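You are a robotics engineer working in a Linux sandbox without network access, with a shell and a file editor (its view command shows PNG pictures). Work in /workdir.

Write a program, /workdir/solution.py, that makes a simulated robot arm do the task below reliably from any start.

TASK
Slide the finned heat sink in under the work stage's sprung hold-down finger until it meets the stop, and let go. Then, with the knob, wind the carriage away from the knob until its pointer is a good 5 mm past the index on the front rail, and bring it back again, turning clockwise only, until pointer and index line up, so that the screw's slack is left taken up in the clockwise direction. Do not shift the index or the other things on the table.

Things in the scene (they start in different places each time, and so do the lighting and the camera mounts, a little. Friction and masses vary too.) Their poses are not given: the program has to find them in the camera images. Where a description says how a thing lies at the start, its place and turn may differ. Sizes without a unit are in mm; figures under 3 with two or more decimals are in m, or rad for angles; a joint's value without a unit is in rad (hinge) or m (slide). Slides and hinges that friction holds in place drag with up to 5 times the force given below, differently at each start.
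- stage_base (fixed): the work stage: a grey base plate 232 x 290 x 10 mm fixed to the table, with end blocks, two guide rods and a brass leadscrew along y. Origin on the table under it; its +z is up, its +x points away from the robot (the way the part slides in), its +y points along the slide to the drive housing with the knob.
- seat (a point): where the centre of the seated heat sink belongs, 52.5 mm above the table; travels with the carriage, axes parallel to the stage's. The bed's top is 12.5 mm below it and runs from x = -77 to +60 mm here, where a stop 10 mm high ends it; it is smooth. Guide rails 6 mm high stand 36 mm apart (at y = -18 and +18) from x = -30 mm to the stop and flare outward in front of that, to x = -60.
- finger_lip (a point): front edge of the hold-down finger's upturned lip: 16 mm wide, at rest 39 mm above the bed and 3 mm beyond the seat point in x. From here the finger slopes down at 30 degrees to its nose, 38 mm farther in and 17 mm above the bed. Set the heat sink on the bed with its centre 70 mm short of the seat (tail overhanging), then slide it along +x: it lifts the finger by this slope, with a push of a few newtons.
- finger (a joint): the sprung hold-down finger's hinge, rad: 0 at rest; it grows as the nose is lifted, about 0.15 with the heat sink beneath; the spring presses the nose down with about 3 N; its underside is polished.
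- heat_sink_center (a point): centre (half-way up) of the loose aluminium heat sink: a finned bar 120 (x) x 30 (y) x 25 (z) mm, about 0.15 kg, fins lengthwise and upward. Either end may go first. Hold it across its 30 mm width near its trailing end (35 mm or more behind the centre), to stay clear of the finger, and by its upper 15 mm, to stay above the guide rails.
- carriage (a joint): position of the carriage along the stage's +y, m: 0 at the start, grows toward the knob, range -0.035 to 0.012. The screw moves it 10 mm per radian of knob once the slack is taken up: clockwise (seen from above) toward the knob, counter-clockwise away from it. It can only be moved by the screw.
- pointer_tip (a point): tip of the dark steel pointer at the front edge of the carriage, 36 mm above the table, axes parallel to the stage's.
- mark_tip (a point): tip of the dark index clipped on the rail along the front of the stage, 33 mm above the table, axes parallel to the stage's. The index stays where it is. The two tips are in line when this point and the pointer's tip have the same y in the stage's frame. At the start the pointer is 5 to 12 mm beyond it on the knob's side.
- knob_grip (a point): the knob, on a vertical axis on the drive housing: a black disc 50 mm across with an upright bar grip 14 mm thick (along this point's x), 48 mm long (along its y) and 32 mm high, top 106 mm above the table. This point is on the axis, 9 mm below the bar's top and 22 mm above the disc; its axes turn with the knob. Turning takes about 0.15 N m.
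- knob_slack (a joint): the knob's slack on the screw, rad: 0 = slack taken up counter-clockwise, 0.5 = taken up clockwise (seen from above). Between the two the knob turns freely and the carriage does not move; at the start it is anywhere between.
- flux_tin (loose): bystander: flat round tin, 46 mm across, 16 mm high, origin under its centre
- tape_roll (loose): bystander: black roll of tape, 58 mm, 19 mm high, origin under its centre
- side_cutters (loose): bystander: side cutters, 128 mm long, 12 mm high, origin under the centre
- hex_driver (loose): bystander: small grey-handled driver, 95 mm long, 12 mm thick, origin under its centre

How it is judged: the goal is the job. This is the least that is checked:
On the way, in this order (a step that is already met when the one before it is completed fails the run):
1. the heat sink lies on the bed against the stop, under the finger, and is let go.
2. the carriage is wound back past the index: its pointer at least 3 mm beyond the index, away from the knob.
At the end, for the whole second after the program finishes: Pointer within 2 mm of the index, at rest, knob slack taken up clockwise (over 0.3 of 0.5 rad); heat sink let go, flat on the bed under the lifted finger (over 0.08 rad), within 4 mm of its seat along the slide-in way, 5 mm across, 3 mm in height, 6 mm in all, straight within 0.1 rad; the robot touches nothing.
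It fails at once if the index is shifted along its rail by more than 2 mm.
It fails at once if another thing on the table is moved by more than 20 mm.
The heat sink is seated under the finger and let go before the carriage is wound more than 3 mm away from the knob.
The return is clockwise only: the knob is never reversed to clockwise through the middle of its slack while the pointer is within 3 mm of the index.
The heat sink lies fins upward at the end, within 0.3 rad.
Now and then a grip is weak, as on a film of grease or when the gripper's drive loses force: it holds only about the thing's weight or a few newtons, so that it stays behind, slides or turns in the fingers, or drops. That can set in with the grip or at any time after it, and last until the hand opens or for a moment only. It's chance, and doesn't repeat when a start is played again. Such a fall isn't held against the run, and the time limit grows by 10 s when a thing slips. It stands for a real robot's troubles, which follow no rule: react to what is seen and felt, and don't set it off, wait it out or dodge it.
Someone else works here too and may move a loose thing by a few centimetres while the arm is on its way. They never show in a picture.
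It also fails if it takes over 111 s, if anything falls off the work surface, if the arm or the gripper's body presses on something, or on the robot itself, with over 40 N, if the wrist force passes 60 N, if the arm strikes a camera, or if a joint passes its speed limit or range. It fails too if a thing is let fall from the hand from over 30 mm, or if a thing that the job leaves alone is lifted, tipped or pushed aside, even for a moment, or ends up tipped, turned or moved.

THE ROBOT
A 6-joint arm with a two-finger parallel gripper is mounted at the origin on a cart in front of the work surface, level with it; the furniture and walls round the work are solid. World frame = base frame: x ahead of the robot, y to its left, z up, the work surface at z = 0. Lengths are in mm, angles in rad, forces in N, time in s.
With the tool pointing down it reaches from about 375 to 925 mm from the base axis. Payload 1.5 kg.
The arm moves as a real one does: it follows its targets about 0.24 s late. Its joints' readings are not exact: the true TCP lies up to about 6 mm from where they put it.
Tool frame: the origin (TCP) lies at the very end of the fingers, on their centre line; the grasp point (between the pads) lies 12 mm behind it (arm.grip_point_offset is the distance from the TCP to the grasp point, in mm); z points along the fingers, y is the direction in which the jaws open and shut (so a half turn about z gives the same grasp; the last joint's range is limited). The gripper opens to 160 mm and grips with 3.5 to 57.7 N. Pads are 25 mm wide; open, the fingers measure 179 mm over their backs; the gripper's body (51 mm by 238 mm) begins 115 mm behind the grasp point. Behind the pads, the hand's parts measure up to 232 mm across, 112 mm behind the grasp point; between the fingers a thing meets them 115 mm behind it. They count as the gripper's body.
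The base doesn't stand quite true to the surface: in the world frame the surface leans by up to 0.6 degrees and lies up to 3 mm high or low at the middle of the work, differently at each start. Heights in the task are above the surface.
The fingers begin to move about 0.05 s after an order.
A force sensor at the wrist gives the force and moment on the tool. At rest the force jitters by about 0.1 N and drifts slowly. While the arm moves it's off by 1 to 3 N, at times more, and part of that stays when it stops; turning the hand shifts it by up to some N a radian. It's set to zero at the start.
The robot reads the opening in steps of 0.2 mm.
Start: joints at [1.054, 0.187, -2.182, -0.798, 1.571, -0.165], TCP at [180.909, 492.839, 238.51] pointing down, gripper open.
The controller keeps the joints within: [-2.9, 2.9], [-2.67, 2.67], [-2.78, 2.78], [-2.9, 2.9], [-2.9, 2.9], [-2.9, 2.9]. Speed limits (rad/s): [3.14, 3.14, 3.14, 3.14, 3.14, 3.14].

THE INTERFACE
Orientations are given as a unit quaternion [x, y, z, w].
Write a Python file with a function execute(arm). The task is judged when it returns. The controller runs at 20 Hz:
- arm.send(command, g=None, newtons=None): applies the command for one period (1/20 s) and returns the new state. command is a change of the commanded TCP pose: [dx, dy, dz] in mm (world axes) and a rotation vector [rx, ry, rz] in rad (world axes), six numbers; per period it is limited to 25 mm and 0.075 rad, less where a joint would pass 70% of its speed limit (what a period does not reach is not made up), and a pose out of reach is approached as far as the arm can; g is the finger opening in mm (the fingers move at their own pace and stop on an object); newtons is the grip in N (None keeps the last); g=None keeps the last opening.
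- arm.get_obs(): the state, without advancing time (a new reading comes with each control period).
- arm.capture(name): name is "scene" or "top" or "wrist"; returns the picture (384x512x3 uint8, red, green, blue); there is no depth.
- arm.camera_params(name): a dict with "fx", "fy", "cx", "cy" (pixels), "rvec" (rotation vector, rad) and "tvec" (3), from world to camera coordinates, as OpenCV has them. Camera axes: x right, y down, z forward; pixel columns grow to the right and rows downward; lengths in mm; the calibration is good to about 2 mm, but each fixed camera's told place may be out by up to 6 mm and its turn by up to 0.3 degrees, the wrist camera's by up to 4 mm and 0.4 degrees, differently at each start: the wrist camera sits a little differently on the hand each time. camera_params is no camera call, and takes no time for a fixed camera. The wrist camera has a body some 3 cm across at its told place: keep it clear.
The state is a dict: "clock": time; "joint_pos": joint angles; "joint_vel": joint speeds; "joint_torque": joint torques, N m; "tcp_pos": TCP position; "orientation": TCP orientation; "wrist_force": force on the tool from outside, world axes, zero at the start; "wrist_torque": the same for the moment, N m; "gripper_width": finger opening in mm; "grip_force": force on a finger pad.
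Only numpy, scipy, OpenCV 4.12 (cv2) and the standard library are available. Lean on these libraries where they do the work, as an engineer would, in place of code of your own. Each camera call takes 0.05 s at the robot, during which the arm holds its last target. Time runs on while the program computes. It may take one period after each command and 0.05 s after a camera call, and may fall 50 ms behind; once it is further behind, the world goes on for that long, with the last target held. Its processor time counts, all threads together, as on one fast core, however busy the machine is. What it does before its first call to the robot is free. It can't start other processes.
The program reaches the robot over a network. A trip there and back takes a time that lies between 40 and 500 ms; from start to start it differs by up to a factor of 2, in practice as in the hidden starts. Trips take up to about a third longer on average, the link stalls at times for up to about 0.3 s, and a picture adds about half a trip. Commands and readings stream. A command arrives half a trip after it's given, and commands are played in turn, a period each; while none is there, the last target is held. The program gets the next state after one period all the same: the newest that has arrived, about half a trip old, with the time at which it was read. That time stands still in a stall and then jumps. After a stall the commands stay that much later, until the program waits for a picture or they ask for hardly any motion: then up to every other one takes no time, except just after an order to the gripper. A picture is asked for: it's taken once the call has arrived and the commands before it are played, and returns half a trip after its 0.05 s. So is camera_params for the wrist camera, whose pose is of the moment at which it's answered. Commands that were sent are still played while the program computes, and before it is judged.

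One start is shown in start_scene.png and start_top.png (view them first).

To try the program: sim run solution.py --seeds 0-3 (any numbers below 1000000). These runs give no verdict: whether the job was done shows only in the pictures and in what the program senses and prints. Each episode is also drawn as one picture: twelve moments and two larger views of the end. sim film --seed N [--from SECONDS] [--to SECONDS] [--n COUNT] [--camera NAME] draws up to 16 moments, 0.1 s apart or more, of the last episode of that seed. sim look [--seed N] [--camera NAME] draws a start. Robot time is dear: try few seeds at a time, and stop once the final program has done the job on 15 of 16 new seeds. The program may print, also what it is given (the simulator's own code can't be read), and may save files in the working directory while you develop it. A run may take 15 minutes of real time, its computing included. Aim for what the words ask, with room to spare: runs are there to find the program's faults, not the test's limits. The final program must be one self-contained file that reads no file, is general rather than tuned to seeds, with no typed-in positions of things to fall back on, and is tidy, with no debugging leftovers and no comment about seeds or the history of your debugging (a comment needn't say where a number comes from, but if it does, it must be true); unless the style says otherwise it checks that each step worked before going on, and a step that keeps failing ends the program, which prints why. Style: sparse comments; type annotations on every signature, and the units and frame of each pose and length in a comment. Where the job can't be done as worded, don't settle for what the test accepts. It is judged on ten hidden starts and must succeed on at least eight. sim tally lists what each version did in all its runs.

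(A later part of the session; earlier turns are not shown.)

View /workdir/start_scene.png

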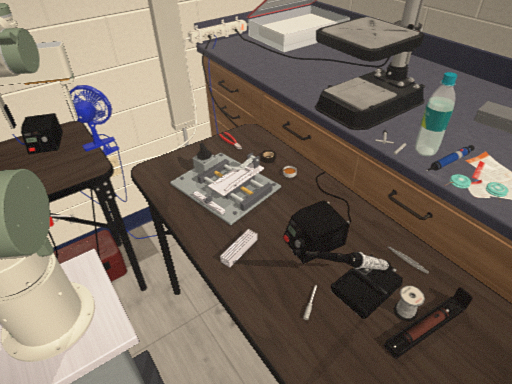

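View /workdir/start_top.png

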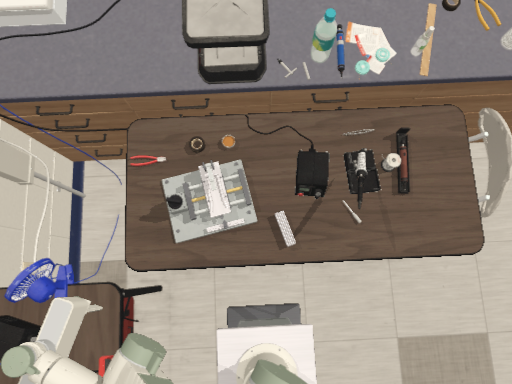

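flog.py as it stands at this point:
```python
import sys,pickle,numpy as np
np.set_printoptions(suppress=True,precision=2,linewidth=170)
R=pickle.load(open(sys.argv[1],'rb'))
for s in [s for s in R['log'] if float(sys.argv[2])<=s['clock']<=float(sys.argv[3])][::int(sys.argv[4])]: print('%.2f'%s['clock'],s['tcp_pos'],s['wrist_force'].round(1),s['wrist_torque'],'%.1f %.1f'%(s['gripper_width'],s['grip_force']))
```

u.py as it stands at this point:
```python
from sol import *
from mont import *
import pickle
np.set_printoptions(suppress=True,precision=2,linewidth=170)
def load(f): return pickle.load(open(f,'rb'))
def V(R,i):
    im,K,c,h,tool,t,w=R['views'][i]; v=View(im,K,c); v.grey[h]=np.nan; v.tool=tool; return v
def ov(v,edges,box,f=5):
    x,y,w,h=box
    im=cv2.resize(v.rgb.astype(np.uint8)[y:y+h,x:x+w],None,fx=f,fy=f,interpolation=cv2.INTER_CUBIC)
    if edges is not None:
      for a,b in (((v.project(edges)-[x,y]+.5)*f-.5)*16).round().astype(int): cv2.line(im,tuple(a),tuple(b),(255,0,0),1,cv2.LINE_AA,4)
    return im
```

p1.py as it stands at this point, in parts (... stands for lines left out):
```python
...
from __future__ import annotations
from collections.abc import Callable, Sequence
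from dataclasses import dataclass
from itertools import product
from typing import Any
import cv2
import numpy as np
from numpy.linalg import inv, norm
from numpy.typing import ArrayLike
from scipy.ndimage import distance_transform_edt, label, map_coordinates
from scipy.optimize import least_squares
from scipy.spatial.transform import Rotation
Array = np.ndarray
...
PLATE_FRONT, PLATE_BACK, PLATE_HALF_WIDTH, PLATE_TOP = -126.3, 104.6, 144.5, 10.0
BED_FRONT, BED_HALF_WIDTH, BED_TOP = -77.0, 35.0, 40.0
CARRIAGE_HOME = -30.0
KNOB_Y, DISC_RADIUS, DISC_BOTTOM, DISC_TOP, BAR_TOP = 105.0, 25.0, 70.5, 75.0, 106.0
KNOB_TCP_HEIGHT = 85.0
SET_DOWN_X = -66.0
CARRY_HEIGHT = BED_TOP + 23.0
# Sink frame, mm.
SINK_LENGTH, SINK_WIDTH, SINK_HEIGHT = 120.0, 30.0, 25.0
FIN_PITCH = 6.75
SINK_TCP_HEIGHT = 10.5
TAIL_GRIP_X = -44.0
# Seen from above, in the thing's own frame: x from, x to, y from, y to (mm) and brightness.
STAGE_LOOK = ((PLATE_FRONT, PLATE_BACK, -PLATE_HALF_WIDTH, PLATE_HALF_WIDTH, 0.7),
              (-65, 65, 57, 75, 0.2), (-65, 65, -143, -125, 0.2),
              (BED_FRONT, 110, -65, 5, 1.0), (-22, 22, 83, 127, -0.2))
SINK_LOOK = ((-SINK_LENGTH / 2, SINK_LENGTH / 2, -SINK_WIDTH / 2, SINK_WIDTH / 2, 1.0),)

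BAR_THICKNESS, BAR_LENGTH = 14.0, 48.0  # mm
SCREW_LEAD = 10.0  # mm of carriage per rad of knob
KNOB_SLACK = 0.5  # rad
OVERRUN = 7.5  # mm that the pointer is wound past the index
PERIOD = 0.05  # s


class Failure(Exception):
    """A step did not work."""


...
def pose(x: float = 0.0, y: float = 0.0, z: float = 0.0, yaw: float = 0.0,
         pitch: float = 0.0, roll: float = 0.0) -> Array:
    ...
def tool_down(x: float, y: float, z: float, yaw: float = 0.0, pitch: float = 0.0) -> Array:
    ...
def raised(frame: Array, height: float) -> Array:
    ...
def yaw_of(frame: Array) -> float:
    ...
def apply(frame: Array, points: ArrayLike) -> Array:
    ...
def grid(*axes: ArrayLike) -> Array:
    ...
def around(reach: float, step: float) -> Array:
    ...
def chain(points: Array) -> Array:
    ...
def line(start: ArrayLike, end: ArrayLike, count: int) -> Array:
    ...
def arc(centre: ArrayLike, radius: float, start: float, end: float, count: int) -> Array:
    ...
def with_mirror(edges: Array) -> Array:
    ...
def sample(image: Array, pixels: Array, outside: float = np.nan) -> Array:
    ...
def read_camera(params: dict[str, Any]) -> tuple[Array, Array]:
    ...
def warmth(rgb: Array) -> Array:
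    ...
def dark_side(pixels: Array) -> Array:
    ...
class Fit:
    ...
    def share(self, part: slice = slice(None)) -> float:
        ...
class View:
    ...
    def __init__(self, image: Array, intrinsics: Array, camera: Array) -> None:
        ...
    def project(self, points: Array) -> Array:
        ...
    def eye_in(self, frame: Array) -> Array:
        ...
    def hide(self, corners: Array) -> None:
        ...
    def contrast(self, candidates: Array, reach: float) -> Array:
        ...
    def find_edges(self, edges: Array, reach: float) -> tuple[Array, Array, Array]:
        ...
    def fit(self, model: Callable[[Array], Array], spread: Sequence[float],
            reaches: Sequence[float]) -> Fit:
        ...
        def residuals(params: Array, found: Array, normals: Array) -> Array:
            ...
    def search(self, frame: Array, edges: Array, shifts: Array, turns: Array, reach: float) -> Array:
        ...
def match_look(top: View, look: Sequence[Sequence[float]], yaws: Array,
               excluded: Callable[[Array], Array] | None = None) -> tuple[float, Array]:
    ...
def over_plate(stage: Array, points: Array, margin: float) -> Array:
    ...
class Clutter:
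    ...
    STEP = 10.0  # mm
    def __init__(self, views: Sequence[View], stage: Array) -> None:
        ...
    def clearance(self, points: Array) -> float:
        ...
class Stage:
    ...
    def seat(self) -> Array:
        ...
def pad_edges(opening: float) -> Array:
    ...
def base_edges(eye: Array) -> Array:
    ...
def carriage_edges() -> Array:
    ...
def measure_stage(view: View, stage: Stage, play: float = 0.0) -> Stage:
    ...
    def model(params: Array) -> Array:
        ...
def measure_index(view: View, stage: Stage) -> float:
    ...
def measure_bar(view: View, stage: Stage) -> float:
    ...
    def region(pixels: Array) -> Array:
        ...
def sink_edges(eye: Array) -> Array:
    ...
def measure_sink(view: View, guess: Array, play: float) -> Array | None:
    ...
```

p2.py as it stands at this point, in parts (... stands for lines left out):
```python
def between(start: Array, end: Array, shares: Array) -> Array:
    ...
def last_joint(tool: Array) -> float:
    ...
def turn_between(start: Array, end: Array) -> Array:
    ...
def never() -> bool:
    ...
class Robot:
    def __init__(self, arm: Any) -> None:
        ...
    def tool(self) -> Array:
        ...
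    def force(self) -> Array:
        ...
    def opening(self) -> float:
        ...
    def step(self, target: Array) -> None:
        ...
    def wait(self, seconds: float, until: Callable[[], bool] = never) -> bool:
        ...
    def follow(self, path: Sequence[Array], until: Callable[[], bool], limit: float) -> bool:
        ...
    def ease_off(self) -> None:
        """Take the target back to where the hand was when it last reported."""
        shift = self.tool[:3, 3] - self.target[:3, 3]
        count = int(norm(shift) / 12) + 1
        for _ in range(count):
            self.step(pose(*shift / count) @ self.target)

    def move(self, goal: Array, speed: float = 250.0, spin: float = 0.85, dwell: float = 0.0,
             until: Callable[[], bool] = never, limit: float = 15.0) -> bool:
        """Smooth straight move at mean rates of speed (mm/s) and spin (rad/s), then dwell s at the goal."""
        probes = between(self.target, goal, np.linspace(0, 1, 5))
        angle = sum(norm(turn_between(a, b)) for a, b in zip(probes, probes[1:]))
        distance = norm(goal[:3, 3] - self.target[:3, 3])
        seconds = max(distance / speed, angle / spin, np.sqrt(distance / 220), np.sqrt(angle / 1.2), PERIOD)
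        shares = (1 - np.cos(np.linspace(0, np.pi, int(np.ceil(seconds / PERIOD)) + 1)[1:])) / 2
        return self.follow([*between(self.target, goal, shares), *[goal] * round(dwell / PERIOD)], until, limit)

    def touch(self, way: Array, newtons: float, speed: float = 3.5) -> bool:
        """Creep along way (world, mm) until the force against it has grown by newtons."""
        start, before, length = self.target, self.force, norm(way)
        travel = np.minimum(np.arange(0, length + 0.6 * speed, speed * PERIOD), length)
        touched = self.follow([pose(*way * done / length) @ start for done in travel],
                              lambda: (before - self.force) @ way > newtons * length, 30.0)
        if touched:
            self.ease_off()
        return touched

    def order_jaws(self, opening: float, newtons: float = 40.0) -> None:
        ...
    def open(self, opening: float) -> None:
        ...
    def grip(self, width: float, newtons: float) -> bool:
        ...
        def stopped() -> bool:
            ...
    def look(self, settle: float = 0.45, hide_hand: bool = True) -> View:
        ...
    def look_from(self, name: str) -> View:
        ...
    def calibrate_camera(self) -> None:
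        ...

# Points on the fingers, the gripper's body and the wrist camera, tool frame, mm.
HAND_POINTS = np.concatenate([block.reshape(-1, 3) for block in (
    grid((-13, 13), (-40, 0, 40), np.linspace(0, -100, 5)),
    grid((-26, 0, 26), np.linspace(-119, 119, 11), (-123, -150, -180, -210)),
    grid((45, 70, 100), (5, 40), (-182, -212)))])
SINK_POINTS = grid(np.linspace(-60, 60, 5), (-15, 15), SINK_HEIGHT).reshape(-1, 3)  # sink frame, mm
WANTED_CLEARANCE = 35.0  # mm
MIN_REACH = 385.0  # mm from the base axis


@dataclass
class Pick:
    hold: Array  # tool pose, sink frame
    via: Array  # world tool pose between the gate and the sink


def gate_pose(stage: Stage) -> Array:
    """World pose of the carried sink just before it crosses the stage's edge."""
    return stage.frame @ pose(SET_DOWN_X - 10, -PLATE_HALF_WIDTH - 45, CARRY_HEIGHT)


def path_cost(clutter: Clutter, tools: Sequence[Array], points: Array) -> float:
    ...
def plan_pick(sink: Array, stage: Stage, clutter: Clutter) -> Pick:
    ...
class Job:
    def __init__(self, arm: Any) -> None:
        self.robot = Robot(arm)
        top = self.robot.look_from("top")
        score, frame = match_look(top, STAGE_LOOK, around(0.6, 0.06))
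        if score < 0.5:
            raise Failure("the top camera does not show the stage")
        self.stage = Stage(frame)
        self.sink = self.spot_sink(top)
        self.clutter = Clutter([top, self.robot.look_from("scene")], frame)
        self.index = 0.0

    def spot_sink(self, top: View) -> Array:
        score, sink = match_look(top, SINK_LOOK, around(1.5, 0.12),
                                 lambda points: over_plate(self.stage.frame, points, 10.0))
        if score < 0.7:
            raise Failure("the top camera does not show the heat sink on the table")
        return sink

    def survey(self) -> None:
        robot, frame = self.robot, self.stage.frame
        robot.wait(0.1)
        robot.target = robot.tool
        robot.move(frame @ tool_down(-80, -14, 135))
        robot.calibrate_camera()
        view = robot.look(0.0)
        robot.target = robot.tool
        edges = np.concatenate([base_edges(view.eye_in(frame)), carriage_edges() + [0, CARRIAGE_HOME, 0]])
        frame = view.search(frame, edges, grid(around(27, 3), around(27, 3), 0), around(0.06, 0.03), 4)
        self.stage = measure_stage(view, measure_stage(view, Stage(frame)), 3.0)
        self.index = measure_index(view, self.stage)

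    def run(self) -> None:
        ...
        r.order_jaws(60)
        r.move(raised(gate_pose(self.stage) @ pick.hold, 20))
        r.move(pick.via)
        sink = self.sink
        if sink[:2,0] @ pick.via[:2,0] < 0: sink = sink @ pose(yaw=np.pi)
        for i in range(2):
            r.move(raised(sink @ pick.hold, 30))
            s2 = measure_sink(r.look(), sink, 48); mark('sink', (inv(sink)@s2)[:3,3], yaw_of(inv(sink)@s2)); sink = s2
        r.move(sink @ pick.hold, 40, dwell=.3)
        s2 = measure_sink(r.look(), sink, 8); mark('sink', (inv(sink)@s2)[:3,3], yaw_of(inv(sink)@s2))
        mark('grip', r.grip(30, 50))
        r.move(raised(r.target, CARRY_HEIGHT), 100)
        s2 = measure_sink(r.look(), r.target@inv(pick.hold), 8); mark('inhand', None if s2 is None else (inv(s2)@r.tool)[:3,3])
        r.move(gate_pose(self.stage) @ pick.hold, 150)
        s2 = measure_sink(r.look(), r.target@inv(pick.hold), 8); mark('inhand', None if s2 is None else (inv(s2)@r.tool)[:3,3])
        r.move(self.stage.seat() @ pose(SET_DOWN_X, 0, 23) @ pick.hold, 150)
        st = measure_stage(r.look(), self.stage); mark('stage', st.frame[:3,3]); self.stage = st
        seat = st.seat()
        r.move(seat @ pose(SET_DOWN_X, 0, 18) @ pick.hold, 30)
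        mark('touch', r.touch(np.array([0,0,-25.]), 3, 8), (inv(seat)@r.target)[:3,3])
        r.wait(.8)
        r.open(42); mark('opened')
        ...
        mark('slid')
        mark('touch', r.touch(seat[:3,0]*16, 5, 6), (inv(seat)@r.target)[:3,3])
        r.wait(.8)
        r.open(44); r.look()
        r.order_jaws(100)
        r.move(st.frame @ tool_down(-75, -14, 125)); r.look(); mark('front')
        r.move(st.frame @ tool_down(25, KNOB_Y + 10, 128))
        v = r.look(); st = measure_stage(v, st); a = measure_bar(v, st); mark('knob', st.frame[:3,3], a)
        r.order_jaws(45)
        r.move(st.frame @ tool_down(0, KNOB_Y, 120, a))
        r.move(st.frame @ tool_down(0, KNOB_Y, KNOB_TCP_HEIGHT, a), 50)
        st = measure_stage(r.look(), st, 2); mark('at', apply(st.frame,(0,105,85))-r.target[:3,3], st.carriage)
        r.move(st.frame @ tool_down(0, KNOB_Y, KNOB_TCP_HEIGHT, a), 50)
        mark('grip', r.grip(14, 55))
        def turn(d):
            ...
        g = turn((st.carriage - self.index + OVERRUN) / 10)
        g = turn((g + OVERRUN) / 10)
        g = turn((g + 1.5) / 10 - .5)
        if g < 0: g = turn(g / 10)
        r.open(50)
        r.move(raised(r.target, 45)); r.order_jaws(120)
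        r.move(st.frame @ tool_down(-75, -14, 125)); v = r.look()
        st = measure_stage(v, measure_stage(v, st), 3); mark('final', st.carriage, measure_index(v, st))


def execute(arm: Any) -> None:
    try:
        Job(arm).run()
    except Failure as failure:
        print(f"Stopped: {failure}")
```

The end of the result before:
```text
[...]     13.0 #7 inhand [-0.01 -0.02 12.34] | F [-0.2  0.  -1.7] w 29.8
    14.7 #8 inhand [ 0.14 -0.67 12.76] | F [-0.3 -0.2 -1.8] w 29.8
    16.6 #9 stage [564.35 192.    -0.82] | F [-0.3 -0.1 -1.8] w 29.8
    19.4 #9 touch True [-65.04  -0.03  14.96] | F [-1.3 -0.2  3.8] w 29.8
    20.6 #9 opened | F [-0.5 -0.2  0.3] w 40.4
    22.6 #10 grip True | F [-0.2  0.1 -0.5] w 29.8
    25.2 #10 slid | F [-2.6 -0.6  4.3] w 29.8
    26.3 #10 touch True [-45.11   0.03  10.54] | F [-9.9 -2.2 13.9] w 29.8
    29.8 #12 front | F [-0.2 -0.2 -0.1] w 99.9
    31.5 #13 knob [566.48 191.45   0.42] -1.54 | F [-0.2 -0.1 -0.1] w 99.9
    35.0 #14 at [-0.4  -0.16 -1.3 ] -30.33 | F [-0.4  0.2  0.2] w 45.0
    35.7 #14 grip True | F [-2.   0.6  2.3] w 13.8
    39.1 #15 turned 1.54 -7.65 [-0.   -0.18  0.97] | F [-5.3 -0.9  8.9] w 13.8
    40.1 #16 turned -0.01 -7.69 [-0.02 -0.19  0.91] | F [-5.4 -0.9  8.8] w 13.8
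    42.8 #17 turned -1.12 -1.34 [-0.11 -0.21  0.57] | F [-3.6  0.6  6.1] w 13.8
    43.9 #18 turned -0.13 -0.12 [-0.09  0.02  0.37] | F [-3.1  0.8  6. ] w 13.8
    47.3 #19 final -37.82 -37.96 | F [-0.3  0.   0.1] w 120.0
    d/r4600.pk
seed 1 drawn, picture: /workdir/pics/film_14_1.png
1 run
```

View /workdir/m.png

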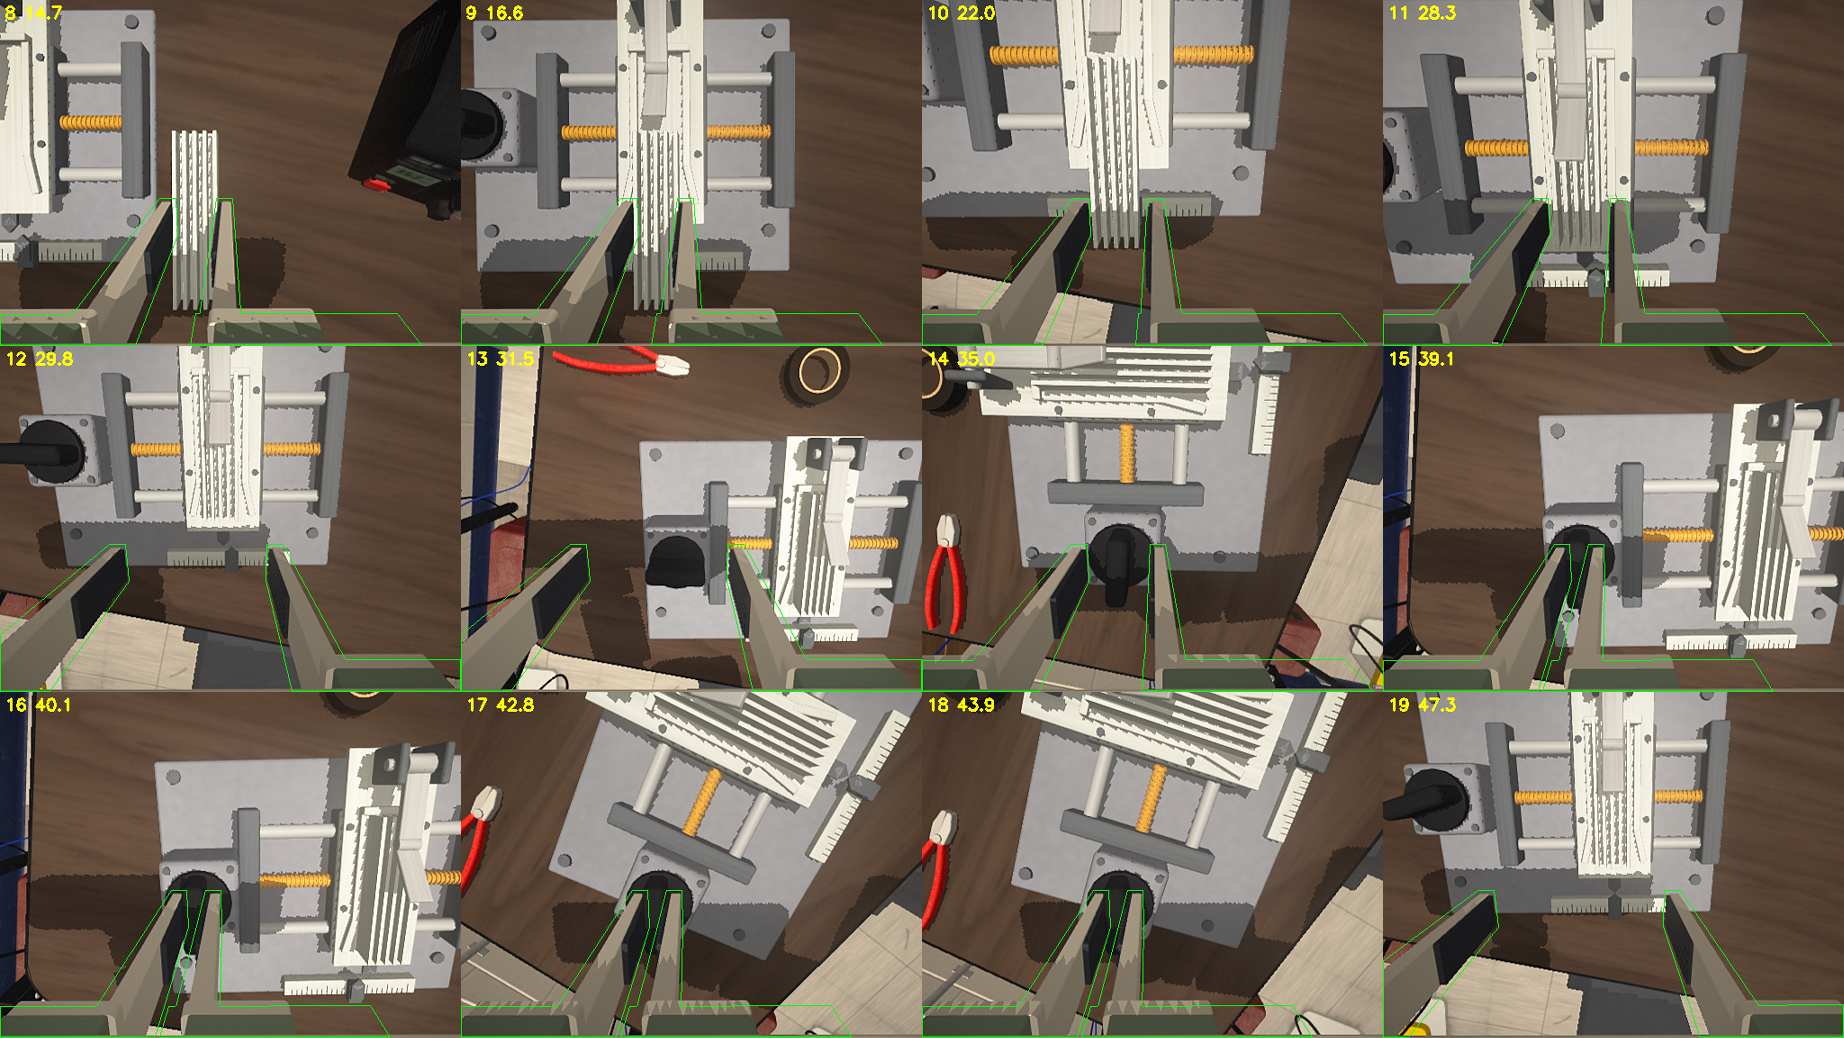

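```bash
cd /workdir; cp d/r4600.pk d/s1.pk; python3 flog.py d/s1.pk 19.1 20.6 2; echo; python3 flog.py d/s1.pk 23 28 3; echo; python3 flog.py d/s1.pk 35.5 44.5 10; python3 -c "
from u import *
R=load('d/s1.pk')
mont([ov(V(R,i),None,(150,0,150,330),3) for i in (9,10,11,12)],4)"
```

View /workdir/m.png

```text
19.12 [507.42 147.98  55.32] [-0.6 -0.3 -1.9] [-0.11  0.42 -0.  ] 29.8 50.0
19.23 [507.8  148.02  54.95] [-0.5 -0.2 -0. ] [-0.08  0.3  -0.  ] 29.8 50.0
19.32 [508.24 148.11  54.66] [-1.1 -0.4  2.3] [-0.05  0.19 -0.  ] 29.8 50.0
19.43 [508.81 148.2   54.6 ] [-1.8 -0.4  7.2] [-0.    0.2   0.01] 29.8 50.0
19.52 [509.41 148.31  54.62] [-2.6 -0.6 10.3] [0.   0.24 0.01] 29.8 50.0
19.63 [510.09 148.42  54.59] [-3.4 -0.6 14.2] [0.04 0.25 0.01] 29.8 50.0
19.73 [510.13 148.43  54.63] [0.5 0.2 7. ] [ 0.11 -0.32 -0.  ] 29.8 50.0
19.82 [509.68 148.32  54.64] [ 0.7 -0.   3.4] [ 0.05 -0.18 -0.02] 29.8 50.0
19.93 [509.31 148.23  54.66] [0.4 0.  2.5] [ 0.06 -0.17  0.  ] 29.8 50.0
20.02 [509.14 148.2   54.66] [0.4 0.1 2.1] [ 0.05 -0.18 -0.  ] 29.8 50.0
20.13 [508.81 148.18  54.64] [ 0.2 -0.   2.1] [ 0.04 -0.19 -0.01] 29.8 50.0
20.23 [508.59 148.19  54.69] [0.4 0.2 2. ] [ 0.03 -0.2  -0.01] 29.8 50.0
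20.33 [508.46 148.16  54.7 ] [0.4 0.1 2. ] [ 0.04 -0.22 -0.01] 29.8 50.0
20.43 [508.42 148.14  54.72] [0.4 0.1 2. ] [ 0.03 -0.23 -0.01] 29.8 40.0
20.52 [507.09 147.9   53.47] [-0.7  0.2 -0.4] [-0.08  0.37  0.01] 36.3 0.0

23.00 [464.46 137.88  50.4 ] [-0.6 -0.  -0.7] [-0.01  0.05  0.01] 29.8 35.0
23.15 [465.5  138.18  50.39] [-0.7 -0.1 -0.9] [-0.02  0.06 -0.  ] 29.8 35.0
23.30 [467.66 138.62  50.45] [-0.4  0.1 -1.1] [-0.01  0.07  0.01] 29.8 35.0
23.45 [470.75 139.37  50.5 ] [-0.6  0.2 -1.5] [-0.03  0.09 -0.  ] 29.8 35.0
23.60 [475.24 140.36  50.8 ] [-0.4 -0.2 -1.4] [-0.03  0.09 -0.  ] 29.8 35.0
23.75 [480.16 141.51  50.54] [-0.5 -0.1 -1.6] [-0.03  0.08 -0.01] 29.8 35.0
23.90 [485.8  142.87  50.38] [-0.5 -0.1 -1.2] [-0.02  0.07  0.  ] 29.8 35.0
24.05 [491.86 144.31  50.29] [-0.6  0.1 -1. ] [-0.01  0.07  0.  ] 29.8 35.0
24.20 [497.75 145.67  50.26] [-4.  -1.   3.9] [-0.15  0.85 -0.01] 29.8 35.0
24.31 [502.06 146.71  50.22] [-4.4 -1.3  5. ] [-0.18  1.1  -0.01] 29.8 35.0
24.49 [509.21 148.43  50.2 ] [-2.6 -0.5  3.2] [-0.11  0.73 -0.  ] 29.8 35.0
24.64 [514.6  149.64  50.2 ] [-2.4 -0.5  2.7] [-0.09  0.6   0.  ] 29.8 35.0
24.80 [518.83 150.64  50.13] [-2.5 -0.4  3.2] [-0.09  0.61 -0.  ] 29.8 35.0
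24.95 [521.83 151.34  50.13] [-2.5 -0.4  3.6] [-0.1   0.63 -0.  ] 29.8 35.0
25.09 [523.64 151.76  50.15] [-2.3 -0.7  4.2] [-0.09  0.63  0.  ] 29.8 35.0
25.25 [524.4  151.91  50.09] [-2.6 -0.5  4.4] [-0.09  0.64 -0.01] 29.8 35.0
25.39 [524.67 152.01  50.12] [-3.  -0.5  4.7] [-0.11  0.67 -0.  ] 29.8 35.0
25.54 [524.77 152.07  50.1 ] [-2.8 -0.7  4.8] [-0.1   0.67 -0.  ] 29.8 35.0
25.67 [525.03 152.1   50.12] [-2.7 -0.6  5.1] [-0.09  0.68  0.01] 29.8 35.0
25.81 [525.63 152.2   50.1 ] [-3.  -0.5  5.2] [-0.1   0.69 -0.  ] 29.8 35.0
26.00 [526.64 152.44  50.1 ] [-2.9 -0.6  5.3] [-0.1   0.69 -0.  ] 29.8 35.0
26.15 [527.48 152.71  50.1 ] [-2.9 -0.7  5.1] [-0.11  0.69 -0.01] 29.8 35.0
26.29 [527.6  152.7   50.09] [-9.9 -2.2 13.9] [-0.42  2.38 -0.01] 29.8 35.0
26.45 [527.62 152.68  50.04] [-16.7  -3.9  22. ] [-0.74  3.96 -0.02] 29.8 35.0
26.60 [527.59 152.7   50.02] [-20.1  -4.6  26.4] [-0.9   4.8  -0.04] 29.8 35.0
26.74 [527.61 152.71  50.06] [-13.8  -3.6  19.6] [-0.65  3.29 -0.03] 29.8 35.0
26.80 [527.58 152.67  50.04] [-11.9  -3.3  17.3] [-0.58  2.8  -0.03] 29.8 35.0
27.05 [527.62 152.69  50.1 ] [-8.7 -2.6 13.4] [-0.45  2.06 -0.02] 29.8 35.0
27.18 [527.59 152.69  50.06] [-8.4 -2.6 12.7] [-0.44  1.98 -0.02] 29.8 35.0
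27.35 [527.59 152.72  50.08] [-5.  -1.9  7.2] [-0.3   1.08 -0.04] 30.0 4.9
27.50 [527.71 153.07  49.64] [0.1 0.3 0.2] [ 0.03 -0.05 -0.01] 42.8 0.0
27.65 [527.54 152.97  49.67] [-0.5 -0.1 -0.2] [-0.02  0.01  0.  ] 44.0 0.0
27.79 [527.39 152.94  49.62] [-0.2  0.   0.1] [-0.01  0.01 -0.01] 44.0 0.0
27.95 [527.34 152.94  49.62] [-0.4  0.  -0.1] [-0.01  0.    0.01] 44.0 0.0

35.52 [542.78 293.59  84.54] [-0.3 -0.9  1.1] [ 0.09  0.07 -0.09] 13.8 54.5
36.02 [542.87 293.59  84.55] [-2.6  0.7  3.6] [ 0.02  0.6  -0.18] 13.8 54.4
36.50 [542.88 293.57  84.57] [-3.7  0.7  5.5] [ 0.04  0.92 -0.18] 13.8 54.5
37.01 [542.78 293.54  84.51] [-4.6  0.3  6.8] [-0.01  1.09 -0.18] 13.8 54.5
37.52 [542.75 293.41  84.52] [-4.8 -0.1  7.4] [-0.1   1.25 -0.19] 13.8 54.5
38.00 [542.75 293.35  84.55] [-5.8 -0.6  7.9] [-0.22  1.43 -0.18] 13.8 54.4
38.52 [542.76 293.29  84.54] [-5.2 -0.8  8.6] [-0.25  1.39 -0.17] 13.8 54.4
39.37 [542.75 293.25  84.52] [-5.2 -1.1  8.8] [-0.24  1.34 -0.17] 13.8 54.4
40.22 [542.67 293.26  84.46] [-5.3 -1.   8.8] [-0.26  1.36  0.07] 13.8 54.4
40.73 [542.7  293.31  84.5 ] [-5.4 -1.2  8.4] [-0.26  1.35  0.06] 13.8 54.4
41.20 [542.71 293.35  84.5 ] [-4.7 -0.6  8. ] [-0.16  1.21  0.07] 13.8 54.6
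41.73 [542.78 293.41  84.54] [-4.2  0.4  7.3] [-0.06  1.01  0.18] 13.8 54.7
42.21 [542.77 293.47  84.53] [-3.5  0.4  6.6] [0.03 0.86 0.17] 13.8 54.7
43.08 [542.79 293.5   84.55] [-3.5  0.6  6.2] [0.05 0.83 0.17] 13.8 54.7
43.58 [542.82 293.48  84.52] [-3.1  0.8  5.9] [0.09 0.75 0.17] 13.8 54.7
44.43 [542.54 292.62  83.63] [-0.3  0.1  0. ] [-0.04 -0.01 -0.01] 47.7 0.0
```

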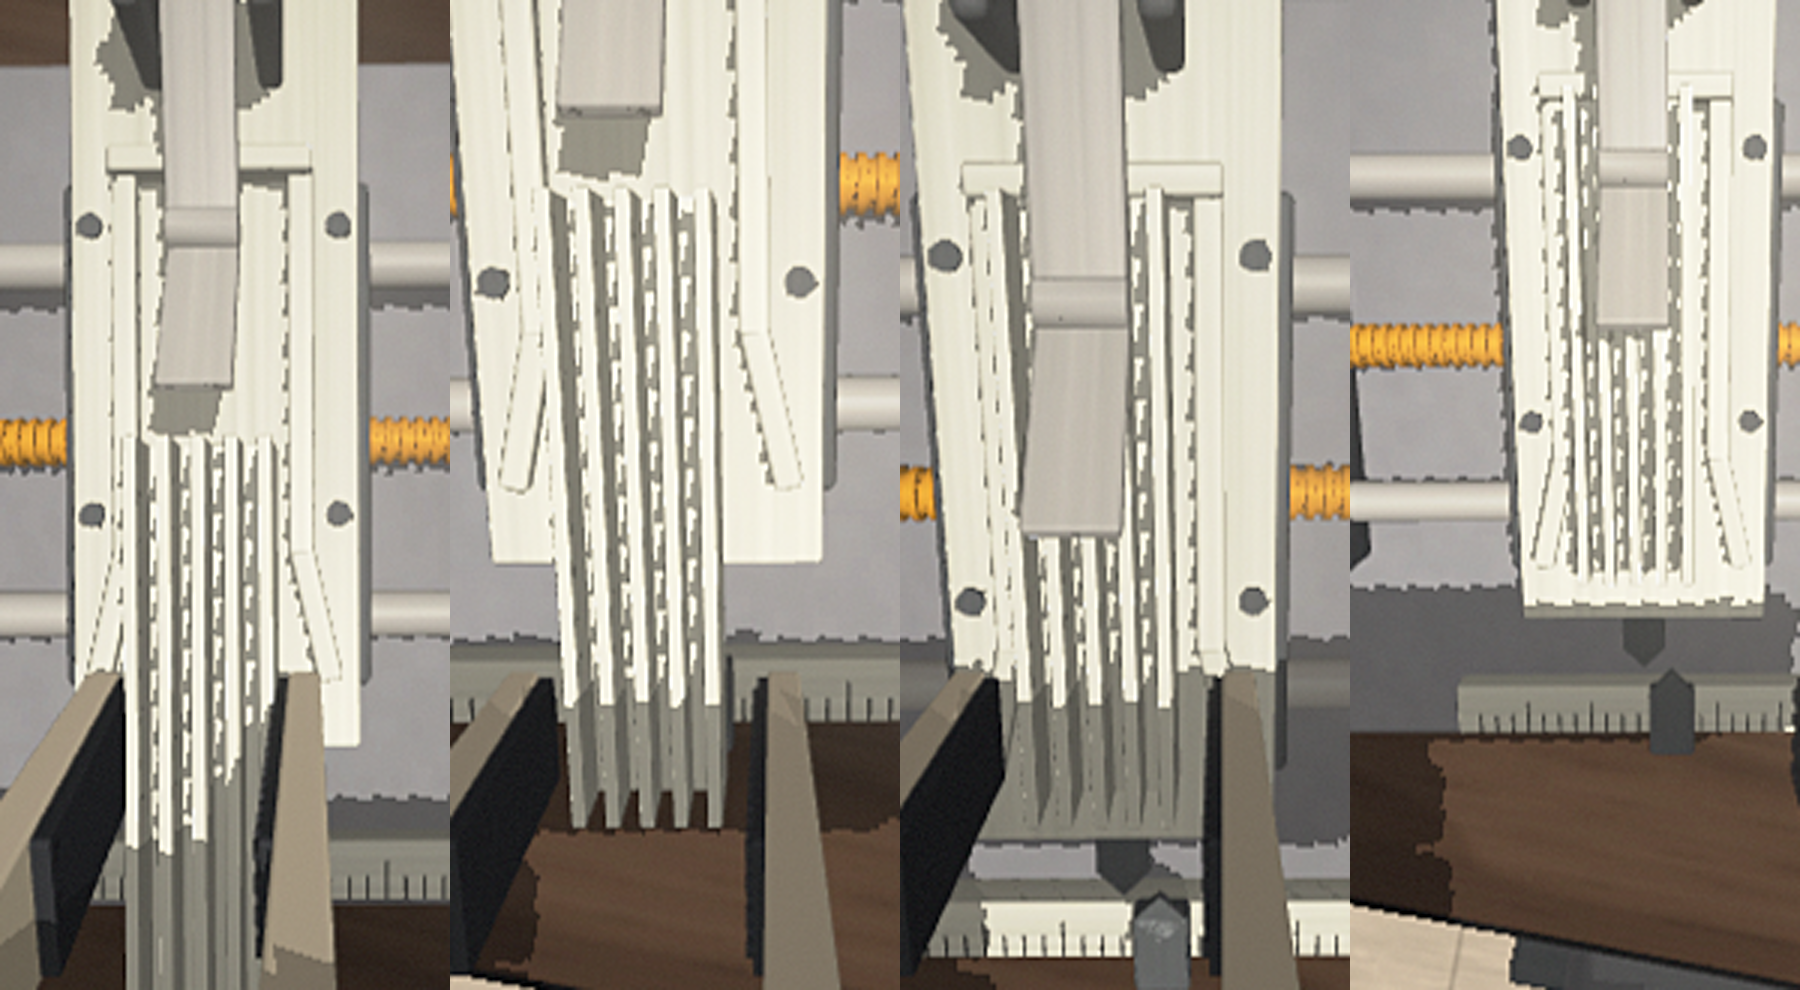

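```bash
cd /workdir; cat >> p1.py <<'E'


def stripiness(view: View, sink: Array, stations: Array) -> Array:
    """How clearly (0 to 1) fins show at each station along x of the sink frame."""
    across = around(SINK_WIDTH / 2 + 3, 0.5)
    tops = apply(sink, grid(stations, across, SINK_HEIGHT)[:, :, 0])
    shades = np.log(sample(view.rgb.mean(axis=2), view.project(tops), 0.0) + 15)
    shades = cv2.blur(shades, (1, 3))
    shades -= cv2.blur(shades, (round(2 * FIN_PITCH) + 1, 1))
    window = np.hanning(len(across)) / np.hanning(len(across)).sum()
    tone = abs(shades @ (window * np.exp(2j * np.pi * across / FIN_PITCH)))
    return np.sqrt(2) * tone / np.sqrt(shades ** 2 @ window + 0.012 ** 2)


def measure_on_bed(view: View, stage: Stage) -> float | None:
    """The x of the sink's centre in the stage frame (mm), from where its fins end; None if not on the bed."""
    stations = np.arange(-20.0, -150.0, -1.0)
    evidence = np.cumsum(stripiness(view, stage.seat(), stations) - STRIPED)
    return float(stations[evidence.argmax()] + SINK_LENGTH / 2) if evidence.max() > 3 else None
E
python3 - <<'E'
s=open('p1.py').read()
s=s.replace("KNOB_SLACK = 0.5  # rad\n","").replace("PERIOD = 0.05","STRIPED = 0.4  # stripiness above which fins are taken to show\nPERIOD = 0.05").replace("TAIL_GRIP_X = -44.0","TAIL_GRIP_X = -45.0")
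open('p1.py','w').write(s)
s=open('p2.py').read()
s=s[:s.index("@dataclass\nclass Pick")].replace("WANTED_CLEARANCE = 35.0","WANTED_CLEARANCE = 32.0").replace("speed: float = 3.5","speed: float")
s=s.replace("        start, before, length = self.target","        start, before, length = self.target").replace('"""Creep along way (world, mm) until','"""Creep along way (world, mm) at speed (mm/s) until')
open('p2.py','w').write(s)
E
cat > p3.py <<'E'
def hazard(clutter: Clutter, tools: Sequence[Array], points: Array) -> float:
    """Cost of tool poses that bring the tool-frame points near the clutter, or the arm near its limits."""
    clearance = clutter.clearance(np.array([apply(tool, points) for tool in tools]))
    reach = min(norm(apply(tool, WRIST_POINT)[:2]) for tool in tools)
    twist = max(abs(last_joint(tool)) for tool in tools)
    return 4 * max(WANTED_CLEARANCE - clearance, 0) + 4 * max(MIN_REACH - reach, 0) + 1000 * max(twist - 2.6, 0)


def plan_way(clutter: Clutter, start: Array, end: Array, points: Array) -> tuple[float, list[Array]]:
    """Cost and waypoints (world tool poses) of the best way, straight or stepping back and aside."""
    def rated(stops: list[Array], detour: float) -> tuple[float, list[Array]]:
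        tools = [between(a, b, np.linspace(0, 1, 9)) for a, b in zip([start, *stops], stops)]
        return hazard(clutter, np.concatenate(tools), points) + detour, stops

    ways = [rated([end], 0.0)]
    if ways[0][0] > hazard(clutter, [start, end], points) + 4:
        for back, aside in ((60, 0), (0, 70), (50, 50), (110, 0), (0, 140), (90, 120)):
            leave, arrive = pose(-back, aside) @ start, pose(-back, aside) @ end
            ways += [rated([*stops, end], 0.05 * (back + aside) * len(stops))
                     for stops in ([leave], [arrive], [leave, arrive])
                     if not any(over_plate(clutter.stage, stop[:3, 3], 40.0) for stop in stops)]
    return min(ways, key=lambda way: way[0])


def plan_hold(clutter: Clutter, sink: Array, start: Array, gate: Array) -> tuple[Array, Array]:
    """The most central, upright hold that keeps clear of the clutter.

    Returns the sink's world pose with its leading end along +x, and the tool pose in that sink frame.
    """
    options = []
    for flip, x, pitch in product((0, np.pi), (0, -15, -30, -45), (0, -0.25, 0.25, -0.5, 0.5)):
        frame, hold = sink @ pose(yaw=flip), tool_down(x, 0, SINK_TCP_HEIGHT + 6 * abs(pitch), 0, pitch)
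        grasp = frame @ hold
        dislike = 0.7 * abs(x) + 45 * abs(pitch) + 5 * abs(last_joint(grasp) - last_joint(start))
        options.append((dislike + hazard(clutter, [grasp, raised(grasp, CARRY_HEIGHT)], HAND_POINTS), frame, hold))

    def with_way_out(option: tuple[float, Array, Array]) -> float:
        cost, frame, hold = option
        return cost + plan_way(clutter, raised(frame @ hold, CARRY_HEIGHT), gate @ hold, HAND_POINTS)[0]

    return min(sorted(options, key=lambda option: option[0])[:5], key=with_way_out)[1:]


# ---------------------------------------------------------------- the job

def persist(step: Callable[[], None], recover: Callable[[], None], tries: int = 4) -> None:
    for left in reversed(range(tries)):
        try:
            return step()
        except Failure as failure:
            if not left:
                raise
            print(f"Trying again: {failure}")
            recover()


class Job:
    def __init__(self, robot: Robot) -> None:
        self.robot = robot
        top = robot.look_from("top")
        score, frame = match_look(top, STAGE_LOOK, around(0.6, 0.06))
        if score < 0.5:
            raise Failure("the top camera does not show the stage")
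        self.stage = Stage(frame)
        self.sink = self.spot_sink(top)  # world pose, as last seen on the table
        self.clutter = Clutter([top, robot.look_from("scene")], frame)
        self.index = np.nan  # y in the stage frame, mm
        self.wound_past = False

    def run(self) -> None:
        persist(self.survey, lambda: self.robot.wait(0.5), tries=2)
        persist(self.bring_sink, self.find_sink_again)
        persist(self.slide_sink, self.let_go)
        persist(self.set_pointer, self.let_go, tries=5)

    @property
    def gap(self) -> float:
        """How far the pointer is from the index toward the knob, mm."""
        return self.stage.carriage - self.index

    @property
    def gate(self) -> Array:
        """World pose of the carried sink just before it crosses the stage's edge."""
        return self.stage.frame @ pose(SET_DOWN_X - 8, -PLATE_HALF_WIDTH - 45, CARRY_HEIGHT)

    def spot_sink(self, top: View) -> Array:
        score, sink = match_look(top, SINK_LOOK, around(1.5, 0.12),
                                 lambda points: over_plate(self.stage.frame, points, 10.0))
        if score < 0.65:
            raise Failure("the top camera does not show the heat sink on the table")
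        return sink

    def let_go(self) -> None:
        self.robot.open(max(OPENING, self.robot.opening + 8))
        self.robot.move(raised(self.robot.target, 35), limit=25.0)

    def survey(self) -> None:
        """Calibrate the wrist camera and measure the stage and the index with it."""
        robot, frame = self.robot, self.stage.frame
        robot.move(frame @ tool_down(-80, -14, 135))
        robot.calibrate_camera()
        view = robot.look(0.0)
        robot.target = robot.tool  # the start reading was taken before the arm had settled
        edges = np.concatenate([base_edges(view.eye_in(frame)), carriage_edges() + [0, CARRIAGE_HOME, 0]])
        frame = view.search(frame, edges, grid(around(27, 3), around(27, 3), 0), around(0.06, 0.03), 4)
        self.stage = measure_stage(view, measure_stage(view, Stage(frame)), 3.0)
        self.index = measure_index(view, self.stage)

    def inspect_bed(self) -> float | None:
        """Measure the stage afresh; the x of the sink on its bed (stage frame, mm), or None."""
        self.robot.move(self.stage.seat() @ tool_down(-112, 0, SINK_HEIGHT + 17))
        view = self.robot.look()
        self.stage = measure_stage(view, self.stage, 14.0)
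        return measure_on_bed(view, self.stage)

    # ------------------------------------------------------------ heat sink

    def travel(self, goal: Array, points: Array = HAND_POINTS, speed: float = 220.0,
               until: Callable[[], bool] = never) -> bool:
        _, stops = plan_way(self.clutter, self.robot.target, goal, points)
        return any(self.robot.move(stop, speed, until=until) for stop in stops)

    def hand_empty(self) -> bool:
        return self.robot.opening < SINK_WIDTH - 3

    def bring_sink(self) -> None:
        hold = self.carry_to_gate(self.pick_up())
        robot, resting = self.robot, self.stage.seat() @ pose(SET_DOWN_X) @ hold
        if not robot.move(raised(resting, CARRY_HEIGHT - BED_TOP), 150, dwell=0.3, until=self.hand_empty):
            robot.move(raised(resting, 14), dwell=0.3)
            robot.touch(np.array([0.0, 0.0, -20.0]), 2.5, 6.0)
        self.let_go()
        if self.inspect_bed() is None:
            raise Failure("the heat sink did not arrive on the bed")

    def pick_up(self) -> Array:
        """Grip the sink on the table; returns the tool pose in the sink frame."""
        robot = self.robot
        robot.order_jaws(OPENING)
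        robot.move(self.gate @ tool_down(0, 0, 30))
        planned_for = None
        for _ in range(5):
            if planned_for is None or norm(self.sink[:3, 3] - planned_for) > 8:
                self.sink, hold = plan_hold(self.clutter, self.sink, robot.target, self.gate)
                planned_for = self.sink[:3, 3]
            self.travel(raised(self.sink @ hold, 32))
            view = robot.look()
            seen = measure_sink(view, self.sink, 52)
            if seen is None:
                raise Failure("the wrist camera does not show the heat sink")
            change, self.sink = inv(self.sink) @ seen, seen
            if norm(change[:2, 3]) < 3 and abs(yaw_of(change)) < 0.04:
                break
        else:
            raise Failure("the heat sink does not stay in one place")
        if stripiness(view, self.sink, around(50, 1)).mean() < STRIPED:
            raise Failure("the heat sink does not lie fins upward")
        robot.move(self.sink @ hold, 28, dwell=0.4, limit=6.0)
        if not robot.grip(SINK_WIDTH, 50):
            raise Failure("the hand did not close on the heat sink")
        return hold

    def carry_to_gate(self, hold: Array) -> Array:
        """Carry the sink to the stage's edge; returns the tool pose in the sink frame as seen there."""
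        robot, gate = self.robot, self.gate
        points = np.concatenate([HAND_POINTS, apply(inv(hold), SINK_POINTS)])
        if robot.move(raised(robot.target, CARRY_HEIGHT), 80, dwell=0.3, until=self.hand_empty) \
                or self.travel(gate @ hold, points, 150, self.hand_empty):
            raise Failure("the heat sink slipped out of the hand")
        seen = measure_sink(robot.look(), gate, 8)
        if self.hand_empty():
            raise Failure("the heat sink slipped out of the hand")
        slip = None if seen is None else (hold @ inv(robot.tool) @ seen)[:3, 3]  # sink frame, mm
        if slip is None or abs(slip[0]) > 6 or abs(slip[2]) > 7:
            robot.order_jaws(0.0, 8.0)  # loosely, so that the table can turn it level
            robot.move(raised(robot.target, 12 - CARRY_HEIGHT), 35, dwell=0.3)
            robot.touch(np.array([0.0, 0.0, -14.0]), 5.0, 6.0)
            raise Failure("the heat sink shifted in the hand")
        return pose(-slip[0]) @ hold

    def find_sink_again(self) -> None:
        self.let_go()
        self.travel(self.gate @ tool_down(0, 0, 60))
        self.robot.move(self.stage.frame @ tool_down(-90, 130, 170), dwell=0.2)
        self.sink = self.spot_sink(self.robot.look_from("top"))
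        self.robot.move(self.stage.frame @ tool_down(-90, 0, 150))

    def slide_sink(self) -> None:
        robot, start = self.robot, self.inspect_bed()
        if start is None:
            raise Failure("the heat sink is not on the bed")
        seat, hold = self.stage.seat(), tool_down(TAIL_GRIP_X, 0, SINK_TCP_HEIGHT)
        robot.move(seat @ pose(start, 0, 28) @ hold)
        robot.move(seat @ pose(start) @ hold, 28, dwell=0.4, limit=6.0)
        if not robot.grip(SINK_WIDTH, 20):
            raise Failure("the hand did not close on the heat sink's tail")
        robot.move(seat @ pose(max(start, -6.0)) @ hold, 24, dwell=0.6, limit=22.0)
        stopped = robot.touch(16 * seat[:3, 0], 5.0, 2.5)
        self.let_go()
        end = self.inspect_bed()
        if not stopped or end is None or abs(end) > 6:
            raise Failure("the heat sink did not reach the stop")

    # ------------------------------------------------------------ knob

    def set_pointer(self) -> None:
        if self.gap > 0.5:
            self.wound_past = False
        self.grip_knob()
        if not self.wound_past:
            self.wind(lambda: self.gap + OVERRUN, 1, 1.0)
            self.wound_past = True
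        self.wind(lambda: -self.gap - (1.0 if self.gap < -2.5 else 0.0), -1, 0.3)
        self.let_go()
        self.robot.order_jaws(2 * OPENING)
        self.robot.move(self.stage.frame @ tool_down(-90, self.index + self.robot.mount[1, 3], 125))
        view = self.robot.look()
        self.stage = measure_stage(view, self.stage, 4.0)
        self.index = measure_index(view, self.stage)
        if abs(self.gap) > 1.2:
            raise Failure(f"the pointer is {self.gap:+.1f} mm from the index")

    def grip_knob(self) -> None:
        robot = self.robot
        robot.order_jaws(2 * OPENING)
        climb = BAR_TOP + 18 - (inv(self.stage.frame) @ robot.target)[2, 3]
        robot.move(raised(robot.target, max(climb, 0.0)))
        robot.move(self.stage.frame @ tool_down(25, KNOB_Y + 10, BAR_TOP + 22))
        view = robot.look()
        self.stage = measure_stage(view, self.stage, 22.0)
        bar = measure_bar(view, self.stage)
        # Of the two equal grips, take the one whose coming turn keeps the carriage best in sight.
        coming = (self.gap if self.wound_past else self.gap + OVERRUN) / SCREW_LEAD
        bar += np.pi * round((BEST_SIGHT_YAW - bar - coming / 2) / np.pi)
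        hold = tool_down(0, KNOB_Y, KNOB_TCP_HEIGHT, bar)  # stage frame
        robot.order_jaws(OPENING)
        robot.move(raised(self.stage.frame @ hold, 33))
        robot.move(self.stage.frame @ hold, 40, limit=6.0)
        self.stage = measure_stage(robot.look(), self.stage, 2.0)
        robot.move(self.stage.frame @ hold, dwell=0.3)
        if not robot.grip(BAR_THICKNESS, 55):
            raise Failure("the hand did not close on the knob")

    def wind(self, remaining: Callable[[], float], sense: int, tolerance: float) -> None:
        """Turn one way only (sense +1: counter-clockwise) until under tolerance mm of travel remain.

        No turn allows for the slack, so none can carry the pointer too far.
        """
        robot = self.robot

        def pried_open() -> bool:
            return abs(robot.opening - BAR_THICKNESS) > 3

        for _ in range(7):
            if remaining() < tolerance:
                return
            goal = robot.target @ pose(yaw=-sense * remaining() / SCREW_LEAD)
            if abs(last_joint(goal)) > 2.8:
                raise Failure("the hand cannot turn any farther")
            if robot.move(goal, spin=0.55, dwell=0.45, until=pried_open, limit=25.0):
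                robot.wait(0.5)
                raise Failure("the knob turned in the fingers")
            self.stage = measure_stage(robot.look(0.1), self.stage, remaining() + 3)
        raise Failure("the carriage does not follow the knob")


def execute(arm: Any) -> None:
    try:
        job = Job(Robot(arm))
        job.run()
        print(f"Done: heat sink seated, pointer {job.gap:+.1f} mm from the index")
    except Failure as failure:
        print(f"Stopped: {failure}")
E
cat >> hook.py <<'E'
def _log(name,fmt):
    f=globals()[name]
    def g(*a,**k):
        r=f(*a,**k); mark(name,*fmt(r,a)); return r
    globals()[name]=g
_log('measure_stage',lambda r,a:((inv(a[1].frame)@r.frame)[:3,3],float(r.carriage)))
_log('measure_index',lambda r,a:(r,))
_log('measure_bar',lambda r,a:(r,))
_log('measure_on_bed',lambda r,a:(r,_R.setdefault('bed',[]).append((len(_R['views'])-1,a[1].seat())) or ''))
_log('measure_sink',lambda r,a:(None,) if r is None else (r[:3,3],(inv(a[1])@r)[:3,3],float(stripiness(a[0],r,around(50,1)).mean())))
_log('plan_hold',lambda r,a:(float(r[1][0,3]),float(-np.arcsin(r[1][2,0])),yaw_of(r[0]),a[0].clearance(apply(r[0]@r[1],HAND_POINTS))))
_touch=Robot.touch
def _t(s,w,*a):
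    p=s.target[:3,3]; r=_touch(s,w,*a); mark('touch',r,float((s.target[:3,3]-p)@w/norm(w))); return r
Robot.touch=_t
E
cat > mk.sh <<'E'
cat p1.py p2.py p3.py > solution.py; cp solution.py sol.py; cat solution.py hook.py > dev.py
E
sh mk.sh; sim run dev.py --seeds 31,26,20 | tee out.txt
```

```text
seed 31: stopped at 5.57 s: the program stopped with an error, or used up its computing time (5.57 s, 0.44 s of it while the program computed)
  peaks (forces smoothed over 0.04 s; joint_speed as a share of its limit): {'wrist_N': 0.94, 'joint_speed': 0.28}
  printed:
    Traceback (most recent call last):
      File "/workdir/dev.py", line 875, in execute
        try: _execute(_A)
             ~~~~~~~~^^^^
      File "/workdir/dev.py", line 849, in execute
        job.run()
        ~~~~~~~^^
      File "/workdir/dev.py", line 651, in run
        persist(self.bring_sink, self.find_sink_again)
        ~~~~~~~^^^^^^^^^^^^^^^^^^^^^^^^^^^^^^^^^^^^^^^
      File "/workdir/dev.py", line 628, in persist
        return step()
      File "/workdir/dev.py", line 706, in bring_sink
        hold = self.carry_to_gate(self.pick_up())
                                  ~~~~~~~~~~~~^^
      File "/workdir/dev.py", line 718, in pick_up
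        robot.order_jaws(OPENING)
                         ^^^^^^^
    NameError: name 'OPENING' is not defined
    5.4 #3 measure_stage [ 0.25  1.5  -0.84] -30.0 | F [-0.1 -0.1  0. ] w 160.0
    5.4 #3 measure_stage [ 0.03 -0.05  0.03] -29.9 | F [-0.1 -0.1  0. ] w 160.0
    5.4 #3 measure_index -35.2 | F [-0.1 -0.1  0. ] w 160.0
    d/r3359.pk
seed 26: stopped at 5.35 s: the program stopped with an error, or used up its computing time (5.35 s, 0.47 s of it while the program computed)
  peaks (forces smoothed over 0.04 s; joint_speed as a share of its limit): {'wrist_N': 1.04, 'joint_speed': 0.23}
  printed:
    Traceback (most recent call last):
      File "/workdir/dev.py", line 875, in execute
        try: _execute(_A)
             ~~~~~~~~^^^^
      File "/workdir/dev.py", line 849, in execute
        job.run()
        ~~~~~~~^^
      File "/workdir/dev.py", line 651, in run
        persist(self.bring_sink, self.find_sink_again)
        ~~~~~~~^^^^^^^^^^^^^^^^^^^^^^^^^^^^^^^^^^^^^^^
      File "/workdir/dev.py", line 628, in persist
        return step()
      File "/workdir/dev.py", line 706, in bring_sink
        hold = self.carry_to_gate(self.pick_up())
                                  ~~~~~~~~~~~~^^
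      File "/workdir/dev.py", line 718, in pick_up
        robot.order_jaws(OPENING)
                         ^^^^^^^
    NameError: name 'OPENING' is not defined
    5.2 #3 measure_stage [-0.6   1.5  -3.24] -30.0 | F [-0.1  0.  -0. ] w 160.0
    5.2 #3 measure_stage [-0.03  0.1  -0.17] -30.14 | F [-0.1  0.  -0. ] w 160.0
    5.2 #3 measure_index -38.47 | F [-0.1  0.  -0. ] w 160.0
    d/r4777.pk
seed 20: stopped at 5.20 s: the program stopped with an error, or used up its computing time (5.2 s, 0.42 s of it while the program computed)
  peaks (forces smoothed over 0.04 s; joint_speed as a share of its limit): {'wrist_N': 1.41, 'joint_speed': 0.23}
  printed:
    Traceback (most recent call last):
      File "/workdir/dev.py", line 875, in execute
        try: _execute(_A)
             ~~~~~~~~^^^^
      File "/workdir/dev.py", line 849, in execute
        job.run()
        ~~~~~~~^^
      File "/workdir/dev.py", line 651, in run
        persist(self.bring_sink, self.find_sink_again)
        ~~~~~~~^^^^^^^^^^^^^^^^^^^^^^^^^^^^^^^^^^^^^^^
      File "/workdir/dev.py", line 628, in persist
        return step()
      File "/workdir/dev.py", line 706, in bring_sink
        hold = self.carry_to_gate(self.pick_up())
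                                  ~~~~~~~~~~~~^^
      File "/workdir/dev.py", line 718, in pick_up
        robot.order_jaws(OPENING)
                         ^^^^^^^
    NameError: name 'OPENING' is not defined
    5.1 #3 measure_stage [ 0.69  1.58 -0.81] -30.0 | F [ 0.4 -0.1  0.1] w 160.0
    5.1 #3 measure_stage [-0.02  0.1  -0.11] -30.15 | F [ 0.4 -0.1  0.1] w 160.0
    5.1 #3 measure_index -37.23 | F [ 0.4 -0.1  0.1] w 160.0
    d/r8816.pk
seed 20 drawn, picture: /workdir/pics/film_17_20.png
seed 26 drawn, picture: /workdir/pics/film_17_26.png
seed 31 drawn, picture: /workdir/pics/film_17_31.png
3 run
```

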